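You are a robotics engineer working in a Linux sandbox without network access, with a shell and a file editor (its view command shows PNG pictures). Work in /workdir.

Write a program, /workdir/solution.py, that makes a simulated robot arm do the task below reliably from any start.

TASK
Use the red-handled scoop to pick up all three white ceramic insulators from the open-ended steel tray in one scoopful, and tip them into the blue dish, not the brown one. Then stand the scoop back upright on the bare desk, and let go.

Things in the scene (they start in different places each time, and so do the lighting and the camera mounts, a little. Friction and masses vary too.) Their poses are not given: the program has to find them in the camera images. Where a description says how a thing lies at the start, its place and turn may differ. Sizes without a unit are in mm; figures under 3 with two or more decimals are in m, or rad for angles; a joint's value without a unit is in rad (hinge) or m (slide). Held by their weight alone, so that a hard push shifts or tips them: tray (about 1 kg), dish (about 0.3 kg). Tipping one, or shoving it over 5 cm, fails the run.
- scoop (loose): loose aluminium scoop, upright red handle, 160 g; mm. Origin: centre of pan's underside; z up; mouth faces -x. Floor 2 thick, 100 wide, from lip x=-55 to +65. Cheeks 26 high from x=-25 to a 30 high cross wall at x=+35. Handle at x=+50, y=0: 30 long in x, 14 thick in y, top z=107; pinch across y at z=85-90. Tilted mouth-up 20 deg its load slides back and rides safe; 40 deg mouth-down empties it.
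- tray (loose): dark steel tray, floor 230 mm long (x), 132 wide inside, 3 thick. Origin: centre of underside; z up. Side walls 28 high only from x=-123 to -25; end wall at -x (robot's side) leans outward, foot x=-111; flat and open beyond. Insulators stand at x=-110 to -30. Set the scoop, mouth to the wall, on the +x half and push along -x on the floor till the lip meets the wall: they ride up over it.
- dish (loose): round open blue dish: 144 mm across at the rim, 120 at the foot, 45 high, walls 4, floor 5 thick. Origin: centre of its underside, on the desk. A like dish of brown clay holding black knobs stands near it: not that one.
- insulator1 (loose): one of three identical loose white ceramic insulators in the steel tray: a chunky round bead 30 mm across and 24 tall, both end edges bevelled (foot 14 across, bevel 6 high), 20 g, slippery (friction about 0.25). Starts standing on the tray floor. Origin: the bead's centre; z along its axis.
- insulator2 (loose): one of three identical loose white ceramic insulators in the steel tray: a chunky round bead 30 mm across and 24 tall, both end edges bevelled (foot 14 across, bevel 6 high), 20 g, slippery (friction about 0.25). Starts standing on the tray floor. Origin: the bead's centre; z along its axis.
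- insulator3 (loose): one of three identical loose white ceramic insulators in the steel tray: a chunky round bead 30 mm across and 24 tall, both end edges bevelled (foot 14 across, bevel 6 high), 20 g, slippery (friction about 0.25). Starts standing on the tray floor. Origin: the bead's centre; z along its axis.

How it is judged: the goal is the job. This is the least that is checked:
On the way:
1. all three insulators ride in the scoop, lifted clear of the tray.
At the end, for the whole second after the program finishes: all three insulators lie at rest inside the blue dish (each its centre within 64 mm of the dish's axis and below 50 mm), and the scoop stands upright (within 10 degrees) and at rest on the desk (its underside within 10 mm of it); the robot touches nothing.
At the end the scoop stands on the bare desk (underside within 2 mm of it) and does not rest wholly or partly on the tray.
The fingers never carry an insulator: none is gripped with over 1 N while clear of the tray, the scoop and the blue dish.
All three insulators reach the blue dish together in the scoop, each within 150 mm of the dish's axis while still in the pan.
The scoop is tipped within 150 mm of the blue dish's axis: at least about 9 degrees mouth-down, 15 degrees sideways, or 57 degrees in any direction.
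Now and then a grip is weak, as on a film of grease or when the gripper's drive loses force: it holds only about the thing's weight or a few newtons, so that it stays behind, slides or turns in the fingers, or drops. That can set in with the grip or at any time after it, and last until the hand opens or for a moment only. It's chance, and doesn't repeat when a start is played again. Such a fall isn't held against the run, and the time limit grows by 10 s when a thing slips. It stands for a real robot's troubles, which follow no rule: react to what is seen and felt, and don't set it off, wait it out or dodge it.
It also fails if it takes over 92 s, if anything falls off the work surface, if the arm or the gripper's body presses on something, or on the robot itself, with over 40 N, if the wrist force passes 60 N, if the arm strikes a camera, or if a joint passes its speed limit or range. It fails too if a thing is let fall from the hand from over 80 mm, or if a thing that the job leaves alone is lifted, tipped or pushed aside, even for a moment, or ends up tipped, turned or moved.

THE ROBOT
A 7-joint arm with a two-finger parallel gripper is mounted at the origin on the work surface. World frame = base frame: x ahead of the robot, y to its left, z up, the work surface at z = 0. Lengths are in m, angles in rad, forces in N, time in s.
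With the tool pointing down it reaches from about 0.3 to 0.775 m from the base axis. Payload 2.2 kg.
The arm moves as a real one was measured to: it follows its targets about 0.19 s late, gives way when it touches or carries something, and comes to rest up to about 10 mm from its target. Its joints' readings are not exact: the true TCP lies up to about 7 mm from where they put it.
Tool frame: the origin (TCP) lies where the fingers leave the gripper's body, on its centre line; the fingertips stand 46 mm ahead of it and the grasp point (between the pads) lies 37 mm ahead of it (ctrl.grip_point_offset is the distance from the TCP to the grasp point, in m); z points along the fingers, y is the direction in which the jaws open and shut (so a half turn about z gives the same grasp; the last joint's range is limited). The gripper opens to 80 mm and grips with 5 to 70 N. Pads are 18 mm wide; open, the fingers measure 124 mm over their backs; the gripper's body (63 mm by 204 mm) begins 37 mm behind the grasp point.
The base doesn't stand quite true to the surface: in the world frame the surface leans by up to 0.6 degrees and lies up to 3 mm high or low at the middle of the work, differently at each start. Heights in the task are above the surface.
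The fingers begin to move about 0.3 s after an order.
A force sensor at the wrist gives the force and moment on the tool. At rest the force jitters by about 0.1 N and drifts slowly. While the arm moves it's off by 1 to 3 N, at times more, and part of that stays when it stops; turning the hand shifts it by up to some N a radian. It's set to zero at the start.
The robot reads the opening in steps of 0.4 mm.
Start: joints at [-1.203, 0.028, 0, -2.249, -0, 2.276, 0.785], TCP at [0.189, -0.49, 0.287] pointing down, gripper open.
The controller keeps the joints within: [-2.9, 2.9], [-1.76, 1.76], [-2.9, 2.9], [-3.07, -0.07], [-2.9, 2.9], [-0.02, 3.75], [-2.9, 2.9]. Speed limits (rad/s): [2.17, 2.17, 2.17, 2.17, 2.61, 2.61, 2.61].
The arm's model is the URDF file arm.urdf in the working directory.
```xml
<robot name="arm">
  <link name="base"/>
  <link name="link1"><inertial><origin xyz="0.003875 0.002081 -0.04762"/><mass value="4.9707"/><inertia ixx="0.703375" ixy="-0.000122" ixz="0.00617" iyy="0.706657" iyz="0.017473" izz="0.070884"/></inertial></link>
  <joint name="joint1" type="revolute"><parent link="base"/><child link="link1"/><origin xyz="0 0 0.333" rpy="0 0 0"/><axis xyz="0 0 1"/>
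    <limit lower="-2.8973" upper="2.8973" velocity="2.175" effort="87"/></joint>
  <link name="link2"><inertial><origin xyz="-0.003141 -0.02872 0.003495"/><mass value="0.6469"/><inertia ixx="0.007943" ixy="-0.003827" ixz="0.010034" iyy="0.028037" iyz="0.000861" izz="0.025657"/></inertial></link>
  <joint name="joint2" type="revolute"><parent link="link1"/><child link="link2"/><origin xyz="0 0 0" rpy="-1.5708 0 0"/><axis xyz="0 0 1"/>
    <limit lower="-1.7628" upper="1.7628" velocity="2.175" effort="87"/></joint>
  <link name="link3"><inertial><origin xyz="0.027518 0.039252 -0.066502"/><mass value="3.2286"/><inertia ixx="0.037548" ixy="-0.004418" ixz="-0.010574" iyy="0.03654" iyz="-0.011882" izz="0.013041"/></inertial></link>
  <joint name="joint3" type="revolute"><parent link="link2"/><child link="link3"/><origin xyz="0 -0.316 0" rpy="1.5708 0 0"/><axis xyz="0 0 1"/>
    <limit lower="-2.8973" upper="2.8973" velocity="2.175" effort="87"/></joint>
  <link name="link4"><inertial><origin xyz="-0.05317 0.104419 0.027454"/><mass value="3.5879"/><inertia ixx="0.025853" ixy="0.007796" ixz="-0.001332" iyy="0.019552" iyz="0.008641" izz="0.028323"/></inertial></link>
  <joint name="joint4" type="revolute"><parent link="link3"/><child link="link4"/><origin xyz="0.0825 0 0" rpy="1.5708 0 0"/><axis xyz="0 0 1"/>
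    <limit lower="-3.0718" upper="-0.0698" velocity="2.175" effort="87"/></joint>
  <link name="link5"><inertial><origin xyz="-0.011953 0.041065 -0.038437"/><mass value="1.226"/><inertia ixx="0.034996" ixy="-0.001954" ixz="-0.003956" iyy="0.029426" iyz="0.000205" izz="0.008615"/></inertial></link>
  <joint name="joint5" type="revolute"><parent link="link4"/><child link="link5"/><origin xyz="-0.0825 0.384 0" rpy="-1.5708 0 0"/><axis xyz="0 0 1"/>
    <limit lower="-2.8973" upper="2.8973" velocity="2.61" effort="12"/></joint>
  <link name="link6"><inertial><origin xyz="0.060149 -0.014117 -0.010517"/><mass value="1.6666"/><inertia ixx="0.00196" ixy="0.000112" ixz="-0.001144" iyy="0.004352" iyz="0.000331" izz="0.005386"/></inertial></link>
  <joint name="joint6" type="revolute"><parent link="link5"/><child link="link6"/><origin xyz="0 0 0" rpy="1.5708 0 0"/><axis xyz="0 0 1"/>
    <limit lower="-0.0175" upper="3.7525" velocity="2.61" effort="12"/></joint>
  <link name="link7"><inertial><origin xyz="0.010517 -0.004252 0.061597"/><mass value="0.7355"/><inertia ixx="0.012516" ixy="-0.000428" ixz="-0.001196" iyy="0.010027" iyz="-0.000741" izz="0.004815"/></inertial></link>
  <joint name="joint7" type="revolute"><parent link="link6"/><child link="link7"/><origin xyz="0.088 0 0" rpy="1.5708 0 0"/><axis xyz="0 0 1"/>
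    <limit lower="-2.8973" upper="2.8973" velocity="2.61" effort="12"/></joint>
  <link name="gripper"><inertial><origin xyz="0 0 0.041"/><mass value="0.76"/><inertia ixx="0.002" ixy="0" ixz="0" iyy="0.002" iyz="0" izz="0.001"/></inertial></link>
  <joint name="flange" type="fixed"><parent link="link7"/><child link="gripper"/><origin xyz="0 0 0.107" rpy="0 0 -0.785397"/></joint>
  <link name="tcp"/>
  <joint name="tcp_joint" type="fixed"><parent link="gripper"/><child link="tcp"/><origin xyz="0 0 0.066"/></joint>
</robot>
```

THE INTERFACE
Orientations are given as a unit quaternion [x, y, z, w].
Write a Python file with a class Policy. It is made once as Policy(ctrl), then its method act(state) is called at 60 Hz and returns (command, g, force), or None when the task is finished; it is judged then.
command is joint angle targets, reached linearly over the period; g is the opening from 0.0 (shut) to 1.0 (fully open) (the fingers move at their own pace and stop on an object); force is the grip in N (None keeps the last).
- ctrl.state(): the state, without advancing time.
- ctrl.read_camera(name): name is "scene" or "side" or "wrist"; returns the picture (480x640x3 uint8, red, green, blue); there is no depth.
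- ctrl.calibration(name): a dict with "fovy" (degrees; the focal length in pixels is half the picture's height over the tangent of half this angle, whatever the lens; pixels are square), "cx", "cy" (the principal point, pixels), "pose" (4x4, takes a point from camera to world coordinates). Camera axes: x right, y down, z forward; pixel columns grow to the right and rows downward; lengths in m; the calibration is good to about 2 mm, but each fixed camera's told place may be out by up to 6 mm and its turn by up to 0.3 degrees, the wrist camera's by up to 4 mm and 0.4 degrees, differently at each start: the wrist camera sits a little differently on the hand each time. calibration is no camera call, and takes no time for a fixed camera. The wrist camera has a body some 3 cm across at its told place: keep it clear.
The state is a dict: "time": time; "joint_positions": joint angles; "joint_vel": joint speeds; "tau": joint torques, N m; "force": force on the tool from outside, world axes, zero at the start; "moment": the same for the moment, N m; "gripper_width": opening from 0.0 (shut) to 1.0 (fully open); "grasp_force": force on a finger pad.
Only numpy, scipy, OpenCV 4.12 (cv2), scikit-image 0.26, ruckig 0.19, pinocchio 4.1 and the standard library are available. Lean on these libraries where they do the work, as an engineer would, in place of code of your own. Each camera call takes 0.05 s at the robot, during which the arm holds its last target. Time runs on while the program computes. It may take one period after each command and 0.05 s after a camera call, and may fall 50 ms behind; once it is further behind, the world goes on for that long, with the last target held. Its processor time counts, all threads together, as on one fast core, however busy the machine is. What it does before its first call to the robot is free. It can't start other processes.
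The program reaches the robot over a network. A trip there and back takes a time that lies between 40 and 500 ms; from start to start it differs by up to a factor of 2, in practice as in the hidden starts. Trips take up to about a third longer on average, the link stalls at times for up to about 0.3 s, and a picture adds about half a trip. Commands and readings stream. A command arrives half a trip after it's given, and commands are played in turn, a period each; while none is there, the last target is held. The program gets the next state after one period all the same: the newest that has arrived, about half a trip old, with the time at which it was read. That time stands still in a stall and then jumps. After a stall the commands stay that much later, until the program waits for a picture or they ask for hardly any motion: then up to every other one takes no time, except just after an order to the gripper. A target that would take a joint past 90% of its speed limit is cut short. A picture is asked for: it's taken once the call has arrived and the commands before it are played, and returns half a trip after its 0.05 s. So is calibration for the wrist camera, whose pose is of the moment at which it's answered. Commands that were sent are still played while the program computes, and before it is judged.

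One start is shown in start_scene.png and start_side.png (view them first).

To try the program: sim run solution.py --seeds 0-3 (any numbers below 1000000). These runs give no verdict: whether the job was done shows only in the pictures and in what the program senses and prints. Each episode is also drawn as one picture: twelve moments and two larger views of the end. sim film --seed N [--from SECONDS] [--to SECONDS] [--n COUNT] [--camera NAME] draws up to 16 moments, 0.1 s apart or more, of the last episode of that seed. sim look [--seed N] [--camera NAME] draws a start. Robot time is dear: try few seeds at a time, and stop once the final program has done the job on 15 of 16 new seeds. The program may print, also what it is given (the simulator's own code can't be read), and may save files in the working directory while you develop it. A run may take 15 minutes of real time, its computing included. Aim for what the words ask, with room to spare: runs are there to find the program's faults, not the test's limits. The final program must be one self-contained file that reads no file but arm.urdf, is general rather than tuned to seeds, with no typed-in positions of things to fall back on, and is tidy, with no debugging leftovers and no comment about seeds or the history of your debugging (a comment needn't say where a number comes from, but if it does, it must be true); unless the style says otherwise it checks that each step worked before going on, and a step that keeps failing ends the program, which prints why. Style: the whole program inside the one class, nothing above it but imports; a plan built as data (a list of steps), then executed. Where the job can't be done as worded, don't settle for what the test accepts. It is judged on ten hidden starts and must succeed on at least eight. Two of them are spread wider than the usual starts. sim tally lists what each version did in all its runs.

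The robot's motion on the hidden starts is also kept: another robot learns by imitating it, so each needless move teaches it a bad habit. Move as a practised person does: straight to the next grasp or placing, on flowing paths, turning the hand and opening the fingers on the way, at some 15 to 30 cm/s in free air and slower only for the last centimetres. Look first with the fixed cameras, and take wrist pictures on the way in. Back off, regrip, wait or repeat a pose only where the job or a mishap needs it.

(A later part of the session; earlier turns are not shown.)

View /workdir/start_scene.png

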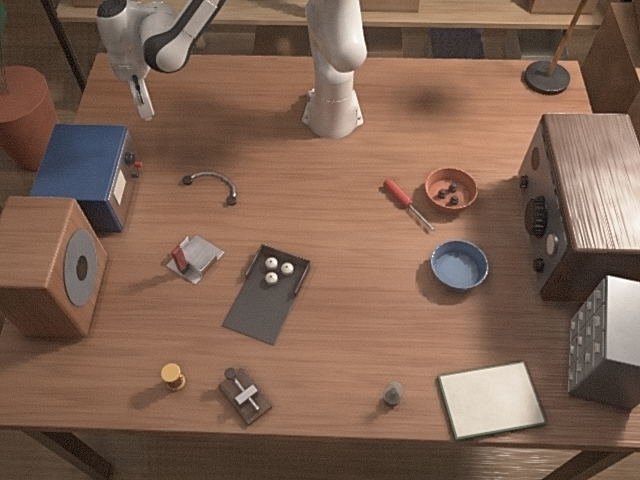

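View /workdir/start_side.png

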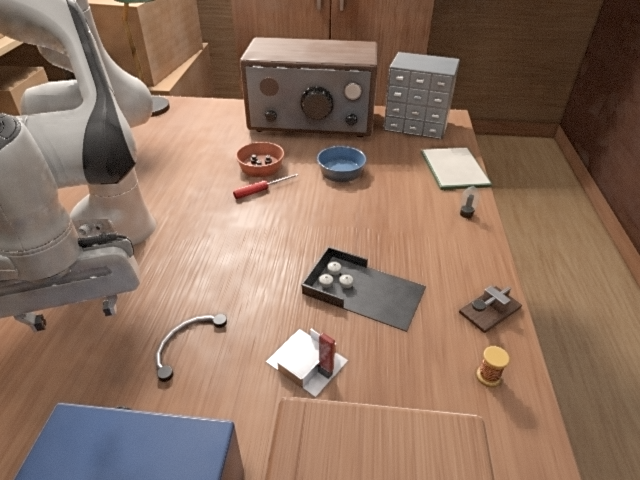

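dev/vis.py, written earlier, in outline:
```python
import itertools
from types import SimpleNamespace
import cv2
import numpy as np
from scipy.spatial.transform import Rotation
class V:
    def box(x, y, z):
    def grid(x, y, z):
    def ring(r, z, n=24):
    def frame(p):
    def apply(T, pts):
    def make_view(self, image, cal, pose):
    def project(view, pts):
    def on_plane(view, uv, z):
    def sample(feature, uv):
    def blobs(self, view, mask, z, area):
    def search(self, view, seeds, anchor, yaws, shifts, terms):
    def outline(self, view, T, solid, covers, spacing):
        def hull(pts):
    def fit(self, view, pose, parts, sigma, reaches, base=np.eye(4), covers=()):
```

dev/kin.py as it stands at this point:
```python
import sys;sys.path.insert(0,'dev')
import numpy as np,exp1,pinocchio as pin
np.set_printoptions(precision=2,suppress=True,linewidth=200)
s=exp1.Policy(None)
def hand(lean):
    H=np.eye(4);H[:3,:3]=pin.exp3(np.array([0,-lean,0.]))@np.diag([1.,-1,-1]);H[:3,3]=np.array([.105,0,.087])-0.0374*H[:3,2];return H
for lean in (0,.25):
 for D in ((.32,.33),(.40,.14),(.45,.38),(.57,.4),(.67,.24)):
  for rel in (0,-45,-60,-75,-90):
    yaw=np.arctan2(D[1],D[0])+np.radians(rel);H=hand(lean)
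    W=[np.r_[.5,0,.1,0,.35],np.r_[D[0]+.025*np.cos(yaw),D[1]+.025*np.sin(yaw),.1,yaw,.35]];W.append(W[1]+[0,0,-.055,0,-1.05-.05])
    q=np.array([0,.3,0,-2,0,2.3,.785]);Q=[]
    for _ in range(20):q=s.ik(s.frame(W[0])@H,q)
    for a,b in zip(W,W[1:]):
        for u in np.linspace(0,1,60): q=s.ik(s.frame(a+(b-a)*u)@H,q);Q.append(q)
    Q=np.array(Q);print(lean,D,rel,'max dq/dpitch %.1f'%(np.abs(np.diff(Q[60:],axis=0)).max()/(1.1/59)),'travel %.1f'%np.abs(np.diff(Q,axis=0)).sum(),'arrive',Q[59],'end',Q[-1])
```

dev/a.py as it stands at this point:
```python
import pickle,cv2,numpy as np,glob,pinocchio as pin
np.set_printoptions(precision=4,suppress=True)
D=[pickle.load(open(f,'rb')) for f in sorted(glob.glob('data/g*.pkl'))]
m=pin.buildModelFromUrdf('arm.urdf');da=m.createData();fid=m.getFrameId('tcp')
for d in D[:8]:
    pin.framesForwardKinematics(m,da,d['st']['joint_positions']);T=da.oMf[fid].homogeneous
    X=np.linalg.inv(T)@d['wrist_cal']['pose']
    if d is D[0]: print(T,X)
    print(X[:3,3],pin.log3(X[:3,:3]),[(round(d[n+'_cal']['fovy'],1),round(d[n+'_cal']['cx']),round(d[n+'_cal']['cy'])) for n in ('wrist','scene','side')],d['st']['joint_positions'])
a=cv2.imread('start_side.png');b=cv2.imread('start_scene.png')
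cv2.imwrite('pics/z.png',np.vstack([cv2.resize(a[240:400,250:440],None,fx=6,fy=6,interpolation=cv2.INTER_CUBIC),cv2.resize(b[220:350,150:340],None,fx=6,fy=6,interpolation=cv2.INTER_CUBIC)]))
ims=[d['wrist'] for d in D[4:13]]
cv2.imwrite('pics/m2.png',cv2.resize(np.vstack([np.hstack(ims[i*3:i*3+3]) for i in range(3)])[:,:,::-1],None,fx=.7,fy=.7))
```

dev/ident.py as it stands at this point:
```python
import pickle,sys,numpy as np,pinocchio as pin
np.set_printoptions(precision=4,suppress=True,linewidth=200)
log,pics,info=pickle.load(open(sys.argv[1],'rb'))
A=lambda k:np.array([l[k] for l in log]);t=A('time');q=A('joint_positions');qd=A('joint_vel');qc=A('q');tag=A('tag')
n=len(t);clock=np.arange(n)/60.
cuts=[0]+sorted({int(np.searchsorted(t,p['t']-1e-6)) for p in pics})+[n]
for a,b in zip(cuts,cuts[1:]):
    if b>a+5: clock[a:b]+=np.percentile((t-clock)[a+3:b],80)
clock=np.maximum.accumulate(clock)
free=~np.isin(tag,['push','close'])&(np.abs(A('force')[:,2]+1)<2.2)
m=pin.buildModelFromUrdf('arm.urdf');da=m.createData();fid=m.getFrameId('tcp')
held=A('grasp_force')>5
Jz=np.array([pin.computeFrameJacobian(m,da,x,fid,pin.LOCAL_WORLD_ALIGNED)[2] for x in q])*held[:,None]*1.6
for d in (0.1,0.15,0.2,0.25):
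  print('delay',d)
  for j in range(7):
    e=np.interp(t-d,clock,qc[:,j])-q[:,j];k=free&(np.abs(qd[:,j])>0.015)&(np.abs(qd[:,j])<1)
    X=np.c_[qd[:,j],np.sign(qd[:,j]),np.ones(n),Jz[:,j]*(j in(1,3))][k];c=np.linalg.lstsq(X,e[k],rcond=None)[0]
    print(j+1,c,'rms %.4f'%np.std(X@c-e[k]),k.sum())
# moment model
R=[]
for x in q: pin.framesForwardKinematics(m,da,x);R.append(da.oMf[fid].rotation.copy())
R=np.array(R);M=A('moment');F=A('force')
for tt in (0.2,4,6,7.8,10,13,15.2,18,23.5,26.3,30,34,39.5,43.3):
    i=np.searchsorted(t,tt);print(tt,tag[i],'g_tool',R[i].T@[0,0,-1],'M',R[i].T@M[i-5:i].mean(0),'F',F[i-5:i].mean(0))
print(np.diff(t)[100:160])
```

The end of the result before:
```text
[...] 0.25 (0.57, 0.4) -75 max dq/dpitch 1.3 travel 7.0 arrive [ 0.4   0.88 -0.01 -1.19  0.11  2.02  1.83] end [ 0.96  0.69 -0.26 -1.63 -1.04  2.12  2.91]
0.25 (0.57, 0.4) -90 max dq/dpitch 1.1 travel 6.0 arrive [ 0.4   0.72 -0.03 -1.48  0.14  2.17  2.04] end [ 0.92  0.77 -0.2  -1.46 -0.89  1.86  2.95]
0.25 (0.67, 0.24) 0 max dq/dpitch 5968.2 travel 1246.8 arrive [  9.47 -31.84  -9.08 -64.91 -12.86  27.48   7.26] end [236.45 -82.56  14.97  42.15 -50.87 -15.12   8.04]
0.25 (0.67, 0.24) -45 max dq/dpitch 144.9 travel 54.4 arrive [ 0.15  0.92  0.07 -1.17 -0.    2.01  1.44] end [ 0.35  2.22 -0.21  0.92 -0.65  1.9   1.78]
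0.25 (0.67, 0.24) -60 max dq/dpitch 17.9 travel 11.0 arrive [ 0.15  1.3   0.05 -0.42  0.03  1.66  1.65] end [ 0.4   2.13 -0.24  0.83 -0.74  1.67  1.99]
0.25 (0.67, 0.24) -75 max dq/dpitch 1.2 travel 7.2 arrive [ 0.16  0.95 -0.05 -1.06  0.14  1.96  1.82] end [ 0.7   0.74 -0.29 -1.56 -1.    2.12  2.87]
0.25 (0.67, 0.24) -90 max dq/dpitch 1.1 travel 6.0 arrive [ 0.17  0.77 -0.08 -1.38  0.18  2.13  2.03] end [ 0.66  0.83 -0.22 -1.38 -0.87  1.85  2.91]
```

```bash
cd /workdir; cat > dev/kin.py <<'E'
import sys;sys.path.insert(0,'dev')
import numpy as np,exp1,pinocchio as pin
np.set_printoptions(precision=2,suppress=True,linewidth=200)
s=exp1.Policy(None)
lo=np.array([-2.9,-1.76,-2.9,-3.07,-2.9,-.02,-2.9]);hi=np.array([2.9,1.76,2.9,-.45,2.9,3.75,2.9])
W=np.array([0,0,1.,0,1.,0,0])
def ik(T,q,n=3):
    for _ in range(n):
        C=s.fk(q); e=np.r_[T[:3,3]-C[:3,3],pin.log3(T[:3,:3]@C[:3,:3].T)]
        J=pin.computeFrameJacobian(s.m,s.d,q,s.fid,pin.LOCAL_WORLD_ALIGNED)
        dq=np.linalg.solve(1e5*J.T@J+np.diag(W+0.5),1e5*J.T@e-W*q)
        q=np.clip(q+dq*min(1,.3/np.abs(dq).max()),lo,hi)
    return q
def hand(lean):
    H=np.eye(4);H[:3,:3]=pin.exp3(np.array([0,-lean,0.]))@np.diag([1.,-1,-1]);H[:3,3]=np.array([.105,0,.087])-0.0374*H[:3,2];return H
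for lean in (0,.25):
 for D in ((.3,.33),(.38,.12),(.45,.42),(.6,.42),(.70,.24)):
  for rel in (-30,-45,-60,-75,-90,-105):
    yaw=np.arctan2(D[1],D[0])+np.radians(rel);H=hand(lean)
    Wp=[np.r_[.5,0,.1,0,.35],np.r_[D[0]+.025*np.cos(yaw),D[1]+.025*np.sin(yaw),.08,yaw,.15]];Wp.append(Wp[1]+[0,0,-.035,0,-.15-.73])
    q=np.array([0,.3,0,-2,0,2.3,.785]);Q=[]
    q=ik(s.frame(Wp[0])@H,q,20)
    for a,b in zip(Wp,Wp[1:]):
        for u in np.linspace(0,1,60): q=ik(s.frame(a+(b-a)*u)@H,q);Q.append(q)
    s.fk(q)
    Q=np.array(Q);print(lean,D,rel,'max dq/dpitch %.1f'%(np.abs(np.diff(Q[60:],axis=0)).max()/(.88/59)),'travel %.1f'%np.abs(np.diff(Q,axis=0)).sum(),'arrive',Q[59],'end',Q[-1],'elbow',s.d.oMi[4].translation,s.d.oMi[6].translation)
E
python dev/kin.py
cat > dev/c.py <<'E'
import pickle,cv2,numpy as np,glob,sys
sys.path.insert(0,'dev');from vis import V
v=V();d=pickle.load(open('data/g011.pkl','rb'))
ims=[]
for n in ('scene','side'):
    ims.append(cv2.resize(d[n],None,fx=2.5,fy=2.5,interpolation=cv2.INTER_CUBIC)[...,::-1][:1100])
cv2.imwrite('pics/z.png',np.hstack([ims[0][:,300:1600],ims[1][:,600:1400]]))
E
python dev/c.py; sed -i 's/for d in (0.1,0.15,0.2,0.25)/for d in (0.25,0.28,0.31)/; s/np.ones(n),Jz/np.ones(n),np.gradient(np.convolve(qd[:,j],np.ones(7)\/7,"same"))*60,Jz/' dev/ident.py; python dev/ident.py logs/e000.pkl 2>&1| head -24
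```

View /workdir/pics/z.png

```text
0 (0.3, 0.33) -30 max dq/dpitch 4.5 travel 8.5 arrive [ 0.67  0.38  0.03 -2.01  0.06  2.25  1.13] end [ 0.74  0.01  0.   -2.55 -1.89  2.84  2.9 ] elbow [0.06 0.06 0.65] [0.27 0.25 0.37]
0 (0.3, 0.33) -45 max dq/dpitch 3.1 travel 7.9 arrive [ 0.59  0.33  0.04 -2.1   0.09  2.3   1.3 ] end [ 0.8  -0.01  0.01 -2.58 -1.58  2.67  2.9 ] elbow [0.05 0.06 0.65] [0.25 0.26 0.37]
0 (0.3, 0.33) -60 max dq/dpitch 2.4 travel 7.5 arrive [ 0.53  0.26  0.05 -2.2   0.13  2.36  1.48] end [ 0.86 -0.01  0.01 -2.57 -1.33  2.49  2.9 ] elbow [0.05 0.06 0.65] [0.23 0.27 0.37]
0 (0.3, 0.33) -75 max dq/dpitch 2.0 travel 7.4 arrive [ 0.48  0.18  0.05 -2.33  0.18  2.42  1.65] end [ 0.93  0.01 -0.01 -2.53 -1.12  2.32  2.9 ] elbow [0.05 0.07 0.65] [0.22 0.29 0.38]
0 (0.3, 0.33) -90 max dq/dpitch 1.9 travel 7.6 arrive [ 0.46  0.09  0.04 -2.47  0.23  2.5   1.83] end [ 1.    0.05 -0.04 -2.47 -0.92  2.17  2.9 ] elbow [0.06 0.08 0.64] [0.22 0.32 0.38]
0 (0.3, 0.33) -105 max dq/dpitch 2.0 travel 8.2 arrive [ 0.49 -0.01 -0.   -2.61  0.28  2.57  2.03] end [ 1.04  0.09 -0.07 -2.4  -0.75  2.03  2.9 ] elbow [0.06 0.09 0.64] [0.23 0.34 0.38]
0 (0.38, 0.12) -30 max dq/dpitch 4.5 travel 8.3 arrive [ 0.13  0.26  0.02 -2.2   0.07  2.32  1.11] end [ 0.26 -0.11 -0.05 -2.69 -1.96  2.83  2.9 ] elbow [0.05 0.01 0.66] [0.32 0.07 0.38]
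0 (0.38, 0.12) -45 max dq/dpitch 3.1 travel 7.8 arrive [ 0.06  0.22  0.03 -2.27  0.1   2.36  1.27] end [ 0.2  -0.13  0.08 -2.72 -1.62  2.68  2.9 ] elbow [0.04 0.01 0.66] [0.3  0.08 0.37]
0 (0.38, 0.12) -60 max dq/dpitch 2.4 travel 7.5 arrive [-0.01  0.15  0.03 -2.37  0.15  2.41  1.44] end [ 0.23 -0.13  0.12 -2.72 -1.35  2.51  2.9 ] elbow [0.04 0.02 0.66] [0.29 0.11 0.37]
0 (0.38, 0.12) -75 max dq/dpitch 2.0 travel 7.5 arrive [-0.05  0.08  0.02 -2.48  0.2   2.46  1.6 ] end [ 0.3  -0.11  0.1  -2.68 -1.12  2.34  2.9 ] elbow [0.04 0.02 0.66] [0.3  0.13 0.38]
0 (0.38, 0.12) -90 max dq/dpitch 1.9 travel 7.8 arrive [-0.06 -0.02 -0.   -2.61  0.24  2.52  1.78] end [ 0.38 -0.07  0.06 -2.62 -0.93  2.18  2.9 ] elbow [0.05 0.03 0.65] [0.31 0.15 0.38]
0 (0.38, 0.12) -105 max dq/dpitch 2.0 travel 8.5 arrive [-0.03 -0.12 -0.06 -2.75  0.27  2.59  1.99] end [ 0.43 -0.02  0.02 -2.55 -0.76  2.05  2.9 ] elbow [0.07 0.03 0.65] [0.33 0.16 0.38]
0 (0.45, 0.42) -30 max dq/dpitch 3.0 travel 8.4 arrive [ 0.62  0.92  0.03 -1.1   0.04  1.87  1.19] end [ 1.63  0.63 -0.89 -2.22  0.06  3.22  1.48] elbow [0.05 0.23 0.56] [0.32 0.33 0.29]
0 (0.45, 0.42) -45 max dq/dpitch 3.9 travel 8.7 arrive [ 0.56  0.82  0.05 -1.28  0.06  1.97  1.39] end [ 1.76  0.71 -1.04 -2.18 -0.1   3.03  1.9 ] elbow [0.03 0.25 0.55] [0.32 0.35 0.31]
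0 (0.45, 0.42) -60 max dq/dpitch 1.9 travel 7.1 arrive [ 0.5   0.71  0.06 -1.47  0.08  2.08  1.59] end [ 1.33  0.45 -0.59 -2.06 -0.89  2.61  2.65] elbow [0.09 0.18 0.59] [0.35 0.36 0.35]
0 (0.45, 0.42) -75 max dq/dpitch 1.4 travel 6.4 arrive [ 0.45  0.6   0.08 -1.67  0.11  2.19  1.79] end [ 1.21  0.45 -0.42 -1.99 -0.81  2.36  2.79] elbow [0.1  0.18 0.59] [0.35 0.39 0.36]
0 (0.45, 0.42) -90 max dq/dpitch 1.2 travel 6.4 arrive [ 0.41  0.49  0.09 -1.86  0.14  2.31  2.  ] end [ 1.16  0.48 -0.35 -1.9  -0.7   2.15  2.9 ] elbow [0.11 0.19 0.58] [0.35 0.41 0.37]
0 (0.45, 0.42) -105 max dq/dpitch 1.2 travel 7.0 arrive [ 0.4   0.38  0.1  -2.05  0.17  2.42  2.22] end [ 1.13  0.53 -0.3  -1.79 -0.57  1.95  2.9 ] elbow [0.12 0.2  0.57] [0.36 0.44 0.37]
0 (0.6, 0.42) -30 max dq/dpitch 60.3 travel 38.2 arrive [ 0.49  1.27  0.05 -0.46  0.01  1.59  1.2 ] end [ 1.12  0.78 -0.62 -1.73 -0.19  3.01  1.66] elbow [0.16 0.22 0.51] [0.47 0.34 0.3 ]
0 (0.6, 0.42) -45 max dq/dpitch 60.3 travel 34.2 arrive [ 0.45  1.28  0.05 -0.45  0.03  1.6   1.42] end [ 1.16  0.79 -0.66 -1.68 -0.37  2.8   2.05] elbow [0.15 0.23 0.51] [0.47 0.36 0.32]
0 (0.6, 0.42) -60 max dq/dpitch 60.3 travel 27.5 arrive [ 0.4   1.12  0.07 -0.75  0.05  1.76  1.64] end [ 1.11  0.78 -0.57 -1.59 -0.5   2.54  2.33] elbow [0.16 0.22 0.51] [0.48 0.38 0.34]
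0 (0.6, 0.42) -75 max dq/dpitch 1.9 travel 6.8 arrive [ 0.37  1.08  0.07 -0.82  0.08  1.83  1.87] end [ 1.04  0.79 -0.47 -1.48 -0.52  2.27  2.53] elbow [0.17 0.22 0.5 ] [0.48 0.41 0.35]
0 (0.6, 0.42) -90 max dq/dpitch 0.8 travel 5.4 arrive [ 0.33  0.84  0.08 -1.25  0.1   2.06  2.09] end [ 0.98  0.84 -0.4  -1.33 -0.48  2.01  2.69] elbow [0.19 0.22 0.49] [0.49 0.43 0.36]
0 (0.6, 0.42) -105 max dq/dpitch 1.0 travel 5.9 arrive [ 0.31  0.69  0.09 -1.53  0.12  2.22  2.32] end [ 0.93  0.93 -0.33 -1.14 -0.42  1.75  2.83] elbow [0.2  0.22 0.46] [0.5  0.45 0.36]
0 (0.7, 0.24) -30 max dq/dpitch 60.3 travel 43.3 arrive [ 0.22  1.28  0.04 -0.45  0.02  1.58  1.2 ] end [ 0.82  0.79 -0.6  -1.7  -0.2   2.99  1.67] elbow [0.22 0.17 0.51] [0.55 0.2  0.3 ]
0 (0.7, 0.24) -45 max dq/dpitch 60.3 travel 40.4 arrive [ 0.16  1.12  0.06 -0.75  0.03  1.74  1.41] end [ 0.85  0.8  -0.64 -1.64 -0.37  2.78  2.05] elbow [0.22 0.17 0.5 ] [0.56 0.22 0.32]
0 (0.7, 0.24) -60 max dq/dpitch 60.3 travel 31.4 arrive [ 0.13  1.28  0.06 -0.45  0.05  1.63  1.64] end [ 0.81  0.8  -0.56 -1.55 -0.49  2.52  2.32] elbow [0.22 0.17 0.5 ] [0.57 0.24 0.33]
0 (0.7, 0.24) -75 max dq/dpitch 3.0 travel 6.9 arrive [ 0.1   1.16  0.07 -0.68  0.07  1.77  1.87] end [ 0.75  0.82 -0.47 -1.44 -0.51  2.26  2.51] elbow [0.23 0.16 0.5 ] [0.58 0.26 0.35]
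0 (0.7, 0.24) -90 max dq/dpitch 0.8 travel 5.3 arrive [ 0.06  0.88  0.08 -1.19  0.09  2.03  2.09] end [ 0.69  0.87 -0.39 -1.28 -0.47  1.99  2.67] elbow [0.24 0.16 0.48] [0.6  0.28 0.35]
0 (0.7, 0.24) -105 max dq/dpitch 1.1 travel 6.0 arrive [ 0.04  0.71  0.09 -1.49  0.11  2.2   2.33] end [ 0.64  0.96 -0.33 -1.07 -0.41  1.73  2.82] elbow [0.26 0.16 0.45] [0.62 0.3  0.36]
0.25 (0.3, 0.33) -30 max dq/dpitch 5.6 travel 9.3 arrive [ 0.75  0.3  -0.03 -2.21 -0.06  2.59  1.24] end [ 0.85  0.    0.   -2.61 -2.23  2.57  2.9 ] elbow [0.05 0.06 0.65] [0.23 0.26 0.36]
0.25 (0.3, 0.33) -45 max dq/dpitch 3.4 travel 7.9 arrive [ 0.7   0.26 -0.04 -2.26 -0.09  2.6   1.47] end [ 0.91  0.01 -0.   -2.61 -1.86  2.42  2.9 ] elbow [0.05 0.07 0.65] [0.21 0.28 0.36]
0.25 (0.3, 0.33) -60 max dq/dpitch 2.5 travel 7.2 arrive [ 0.66  0.21 -0.05 -2.34 -0.13  2.61  1.72] end [ 1.    0.04 -0.02 -2.58 -1.55  2.26  2.9 ] elbow [0.05 0.08 0.65] [0.2  0.3  0.36]
0.25 (0.3, 0.33) -75 max dq/dpitch 2.1 travel 6.9 arrive [ 0.61  0.14 -0.04 -2.43 -0.16  2.61  1.97] end [ 1.09  0.08 -0.07 -2.51 -1.28  2.1   2.9 ] elbow [0.05 0.09 0.64] [0.2  0.32 0.36]
0.25 (0.3, 0.33) -90 max dq/dpitch 1.9 travel 7.0 arrive [ 0.56  0.07 -0.02 -2.52 -0.19  2.61  2.22] end [ 1.16  0.14 -0.11 -2.42 -1.05  1.96  2.9 ] elbow [0.06 0.11 0.63] [0.2  0.35 0.36]
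0.25 (0.3, 0.33) -105 max dq/dpitch 1.9 travel 7.5 arrive [ 0.52 -0.01  0.01 -2.62 -0.2   2.61  2.48] end [ 1.2   0.21 -0.14 -2.32 -0.84  1.82  2.9 ] elbow [0.06 0.13 0.63] [0.21 0.38 0.36]
0.25 (0.38, 0.12) -30 max dq/dpitch 4.7 travel 8.2 arrive [ 0.2   0.19 -0.03 -2.37 -0.07  2.65  1.24] end [ 0.39 -0.12 -0.06 -2.75 -2.24  2.55  2.9 ] elbow [0.04 0.01 0.66] [0.29 0.1  0.36]
0.25 (0.38, 0.12) -45 max dq/dpitch 3.3 travel 7.4 arrive [ 0.15  0.15 -0.03 -2.43 -0.11  2.66  1.47] end [ 0.37 -0.11  0.03 -2.75 -1.87  2.41  2.9 ] elbow [0.04 0.02 0.66] [0.28 0.12 0.36]
0.25 (0.38, 0.12) -60 max dq/dpitch 2.6 travel 7.0 arrive [ 0.09  0.1  -0.03 -2.5  -0.15  2.66  1.71] end [ 0.42 -0.08  0.06 -2.72 -1.55  2.25  2.9 ] elbow [0.05 0.03 0.65] [0.28 0.14 0.36]
0.25 (0.38, 0.12) -75 max dq/dpitch 2.2 travel 6.8 arrive [ 0.02  0.03 -0.01 -2.58 -0.18  2.66  1.96] end [ 0.5  -0.03  0.03 -2.65 -1.29  2.1   2.9 ] elbow [0.06 0.04 0.65] [0.29 0.17 0.36]
0.25 (0.38, 0.12) -90 max dq/dpitch 2.0 travel 7.1 arrive [-0.04 -0.04  0.02 -2.67 -0.2   2.65  2.2 ] end [ 0.57  0.04 -0.02 -2.57 -1.05  1.96  2.9 ] elbow [0.08 0.05 0.65] [0.31 0.19 0.36]
0.25 (0.38, 0.12) -105 max dq/dpitch 1.9 travel 7.6 arrive [-0.09 -0.13  0.05 -2.77 -0.19  2.64  2.44] end [ 0.61  0.1  -0.06 -2.47 -0.84  1.83  2.9 ] elbow [0.1  0.06 0.64] [0.33 0.2  0.36]
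0.25 (0.45, 0.42) -30 max dq/dpitch 2.4 travel 8.0 arrive [ 0.68  0.75 -0.03 -1.45 -0.03  2.28  1.24] end [ 1.76  0.85 -0.95 -2.25  0.38  3.49  1.39] elbow [0.02 0.28 0.51] [0.3  0.33 0.24]
0.25 (0.45, 0.42) -45 max dq/dpitch 3.0 travel 8.4 arrive [ 0.66  0.69 -0.04 -1.54 -0.05  2.31  1.48] end [ 1.95  1.03 -1.18 -2.23  0.13  3.19  1.94] elbow [-0.03  0.29  0.47] [0.3  0.34 0.27]
0.25 (0.45, 0.42) -60 max dq/dpitch 6.9 travel 8.8 arrive [ 0.63  0.62 -0.05 -1.66 -0.07  2.34  1.72] end [ 1.98  1.03 -1.23 -2.16 -0.08  2.88  2.29] elbow [-0.04  0.29  0.47] [0.3  0.37 0.29]
0.25 (0.45, 0.42) -75 max dq/dpitch 1.3 travel 6.3 arrive [ 0.62  0.54 -0.06 -1.79 -0.08  2.37  1.97] end [ 1.37  0.53 -0.54 -1.97 -1.01  2.26  2.9 ] elbow [0.08 0.21 0.57] [0.33 0.41 0.34]
0.25 (0.45, 0.42) -90 max dq/dpitch 1.1 travel 6.0 arrive [ 0.6   0.46 -0.07 -1.92 -0.1   2.4   2.22] end [ 1.32  0.58 -0.46 -1.85 -0.82  2.02  2.9 ] elbow [0.09 0.22 0.56] [0.33 0.45 0.34]
0.25 (0.45, 0.42) -105 max dq/dpitch 1.2 travel 6.4 arrive [ 0.6   0.38 -0.06 -2.05 -0.11  2.42  2.49] end [ 1.25  0.65 -0.39 -1.7  -0.66  1.79  2.9 ] elbow [0.11 0.23 0.54] [0.35 0.47 0.35]
0.25 (0.6, 0.42) -30 max dq/dpitch 60.3 travel 25.5 arrive [ 0.54  1.3  -0.02 -0.45 -0.02  1.84  1.24] end [ 1.4   1.02 -0.93 -1.81  0.1   3.27  1.66] elbow [0.12 0.28 0.46] [0.45 0.34 0.25]
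0.25 (0.6, 0.42) -45 max dq/dpitch 60.3 travel 21.6 arrive [ 0.51  1.3  -0.03 -0.45 -0.03  1.82  1.47] end [ 1.48  1.07 -1.04 -1.76 -0.16  2.99  2.13] elbow [0.1  0.29 0.45] [0.45 0.36 0.28]
0.25 (0.6, 0.42) -60 max dq/dpitch 3.1 travel 8.6 arrive [ 0.49  1.13 -0.04 -0.75 -0.04  1.94  1.71] end [ 1.38  0.95 -0.9  -1.64 -0.51  2.63  2.51] elbow [0.12 0.27 0.47] [0.45 0.39 0.31]
0.25 (0.6, 0.42) -75 max dq/dpitch 1.0 travel 6.7 arrive [ 0.49  0.94 -0.05 -1.09 -0.06  2.07  1.97] end [ 1.21  0.89 -0.65 -1.48 -0.65  2.25  2.69] elbow [0.15 0.25 0.48] [0.46 0.43 0.32]
0.25 (0.6, 0.42) -90 max dq/dpitch 0.8 travel 5.8 arrive [ 0.48  0.81 -0.06 -1.32 -0.07  2.15  2.22] end [ 1.1   0.95 -0.51 -1.28 -0.6   1.93  2.77] elbow [0.17 0.25 0.46] [0.47 0.46 0.33]
0.25 (0.6, 0.42) -105 max dq/dpitch 1.3 travel 6.3 arrive [ 0.49  0.69 -0.06 -1.52 -0.08  2.2   2.49] end [ 1.    1.08 -0.43 -0.98 -0.52  1.6   2.84] elbow [0.2  0.25 0.42] [0.49 0.49 0.33]
0.25 (0.7, 0.24) -30 max dq/dpitch 60.3 travel 28.7 arrive [ 0.26  1.3  -0.02 -0.45 -0.02  1.83  1.24] end [ 1.1   1.03 -0.92 -1.77  0.08  3.25  1.68] elbow [0.19 0.23 0.45] [0.53 0.2  0.25]
0.25 (0.7, 0.24) -45 max dq/dpitch 60.3 travel 24.4 arrive [ 0.24  1.72  0.04 -0.45 -0.11  0.63  1.39] end [ 1.17  1.07 -1.03 -1.72 -0.18  2.98  2.14] elbow [0.18 0.25 0.45] [0.54 0.22 0.28]
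0.25 (0.7, 0.24) -60 max dq/dpitch 9.8 travel 9.4 arrive [ 0.21  1.31 -0.04 -0.45 -0.04  1.79  1.71] end [ 1.06  0.96 -0.87 -1.6  -0.53  2.61  2.51] elbow [0.2  0.22 0.47] [0.55 0.25 0.31]
0.25 (0.7, 0.24) -75 max dq/dpitch 1.1 travel 6.5 arrive [ 0.2   0.98 -0.05 -1.02 -0.05  2.04  1.96] end [ 0.91  0.91 -0.64 -1.44 -0.63  2.24  2.67] elbow [0.22 0.2  0.47] [0.57 0.29 0.32]
0.25 (0.7, 0.24) -90 max dq/dpitch 0.8 travel 5.5 arrive [ 0.2   0.84 -0.06 -1.27 -0.07  2.12  2.22] end [ 0.81  0.98 -0.51 -1.23 -0.59  1.91  2.76] elbow [0.24 0.19 0.45] [0.59 0.32 0.33]
0.25 (0.7, 0.24) -105 max dq/dpitch 1.5 travel 6.0 arrive [ 0.21  0.72 -0.06 -1.47 -0.07  2.18  2.49] end [ 0.71  1.12 -0.43 -0.9  -0.51  1.57  2.82] elbow [0.26 0.18 0.4 ] [0.61 0.34 0.33]
/workdir/dev/ident.py:25: RuntimeWarning: Mean of empty slice.
  i=np.searchsorted(t,tt);print(tt,tag[i],'g_tool',R[i].T@[0,0,-1],'M',R[i].T@M[i-5:i].mean(0),'F',F[i-5:i].mean(0))
numpy/_core/_methods.py:136: RuntimeWarning: invalid value encountered in divide
  ret = um.true_divide(
delay 0.25
1 [ 0.0851  0.0146 -0.0019  0.002   0.    ] rms 0.0083 858
2 [ 0.1667  0.0167 -0.0072  0.0124 -0.0033] rms 0.0076 965
3 [0.1605 0.0022 0.0001 0.0055 0.    ] rms 0.0123 769
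4 [ 0.1702  0.0143  0.0007  0.0066 -0.0045] rms 0.0112 781
5 [ 0.0941  0.0202  0.0027 -0.0008  0.    ] rms 0.0034 334
6 [ 0.0923  0.0263 -0.0062  0.0046  0.    ] rms 0.0066 869
7 [ 0.1119  0.0142 -0.001   0.0006  0.    ] rms 0.0057 622
delay 0.28
1 [ 0.056   0.0144 -0.0019 -0.0015  0.    ] rms 0.0084 858
2 [ 0.1429  0.0157 -0.0069  0.0075 -0.0032] rms 0.0075 965
3 [0.1329 0.0019 0.     0.0014 0.    ] rms 0.0123 769
4 [ 0.1425  0.0136  0.0004  0.0023 -0.004 ] rms 0.0109 781
5 [ 0.065   0.02    0.0027 -0.0032  0.    ] rms 0.0036 334
6 [ 0.0625  0.0261 -0.0061  0.0018  0.    ] rms 0.0067 869
7 [ 0.0826  0.0139 -0.0009 -0.0021  0.    ] rms 0.0056 622
delay 0.31
1 [ 0.0261  0.0142 -0.0018 -0.0043  0.    ] rms 0.0084 858
2 [ 0.1173  0.0149 -0.0066  0.0032 -0.003 ] rms 0.0076 965
3 [ 0.1028  0.0019  0.     -0.0021  0.    ] rms 0.0123 769
```

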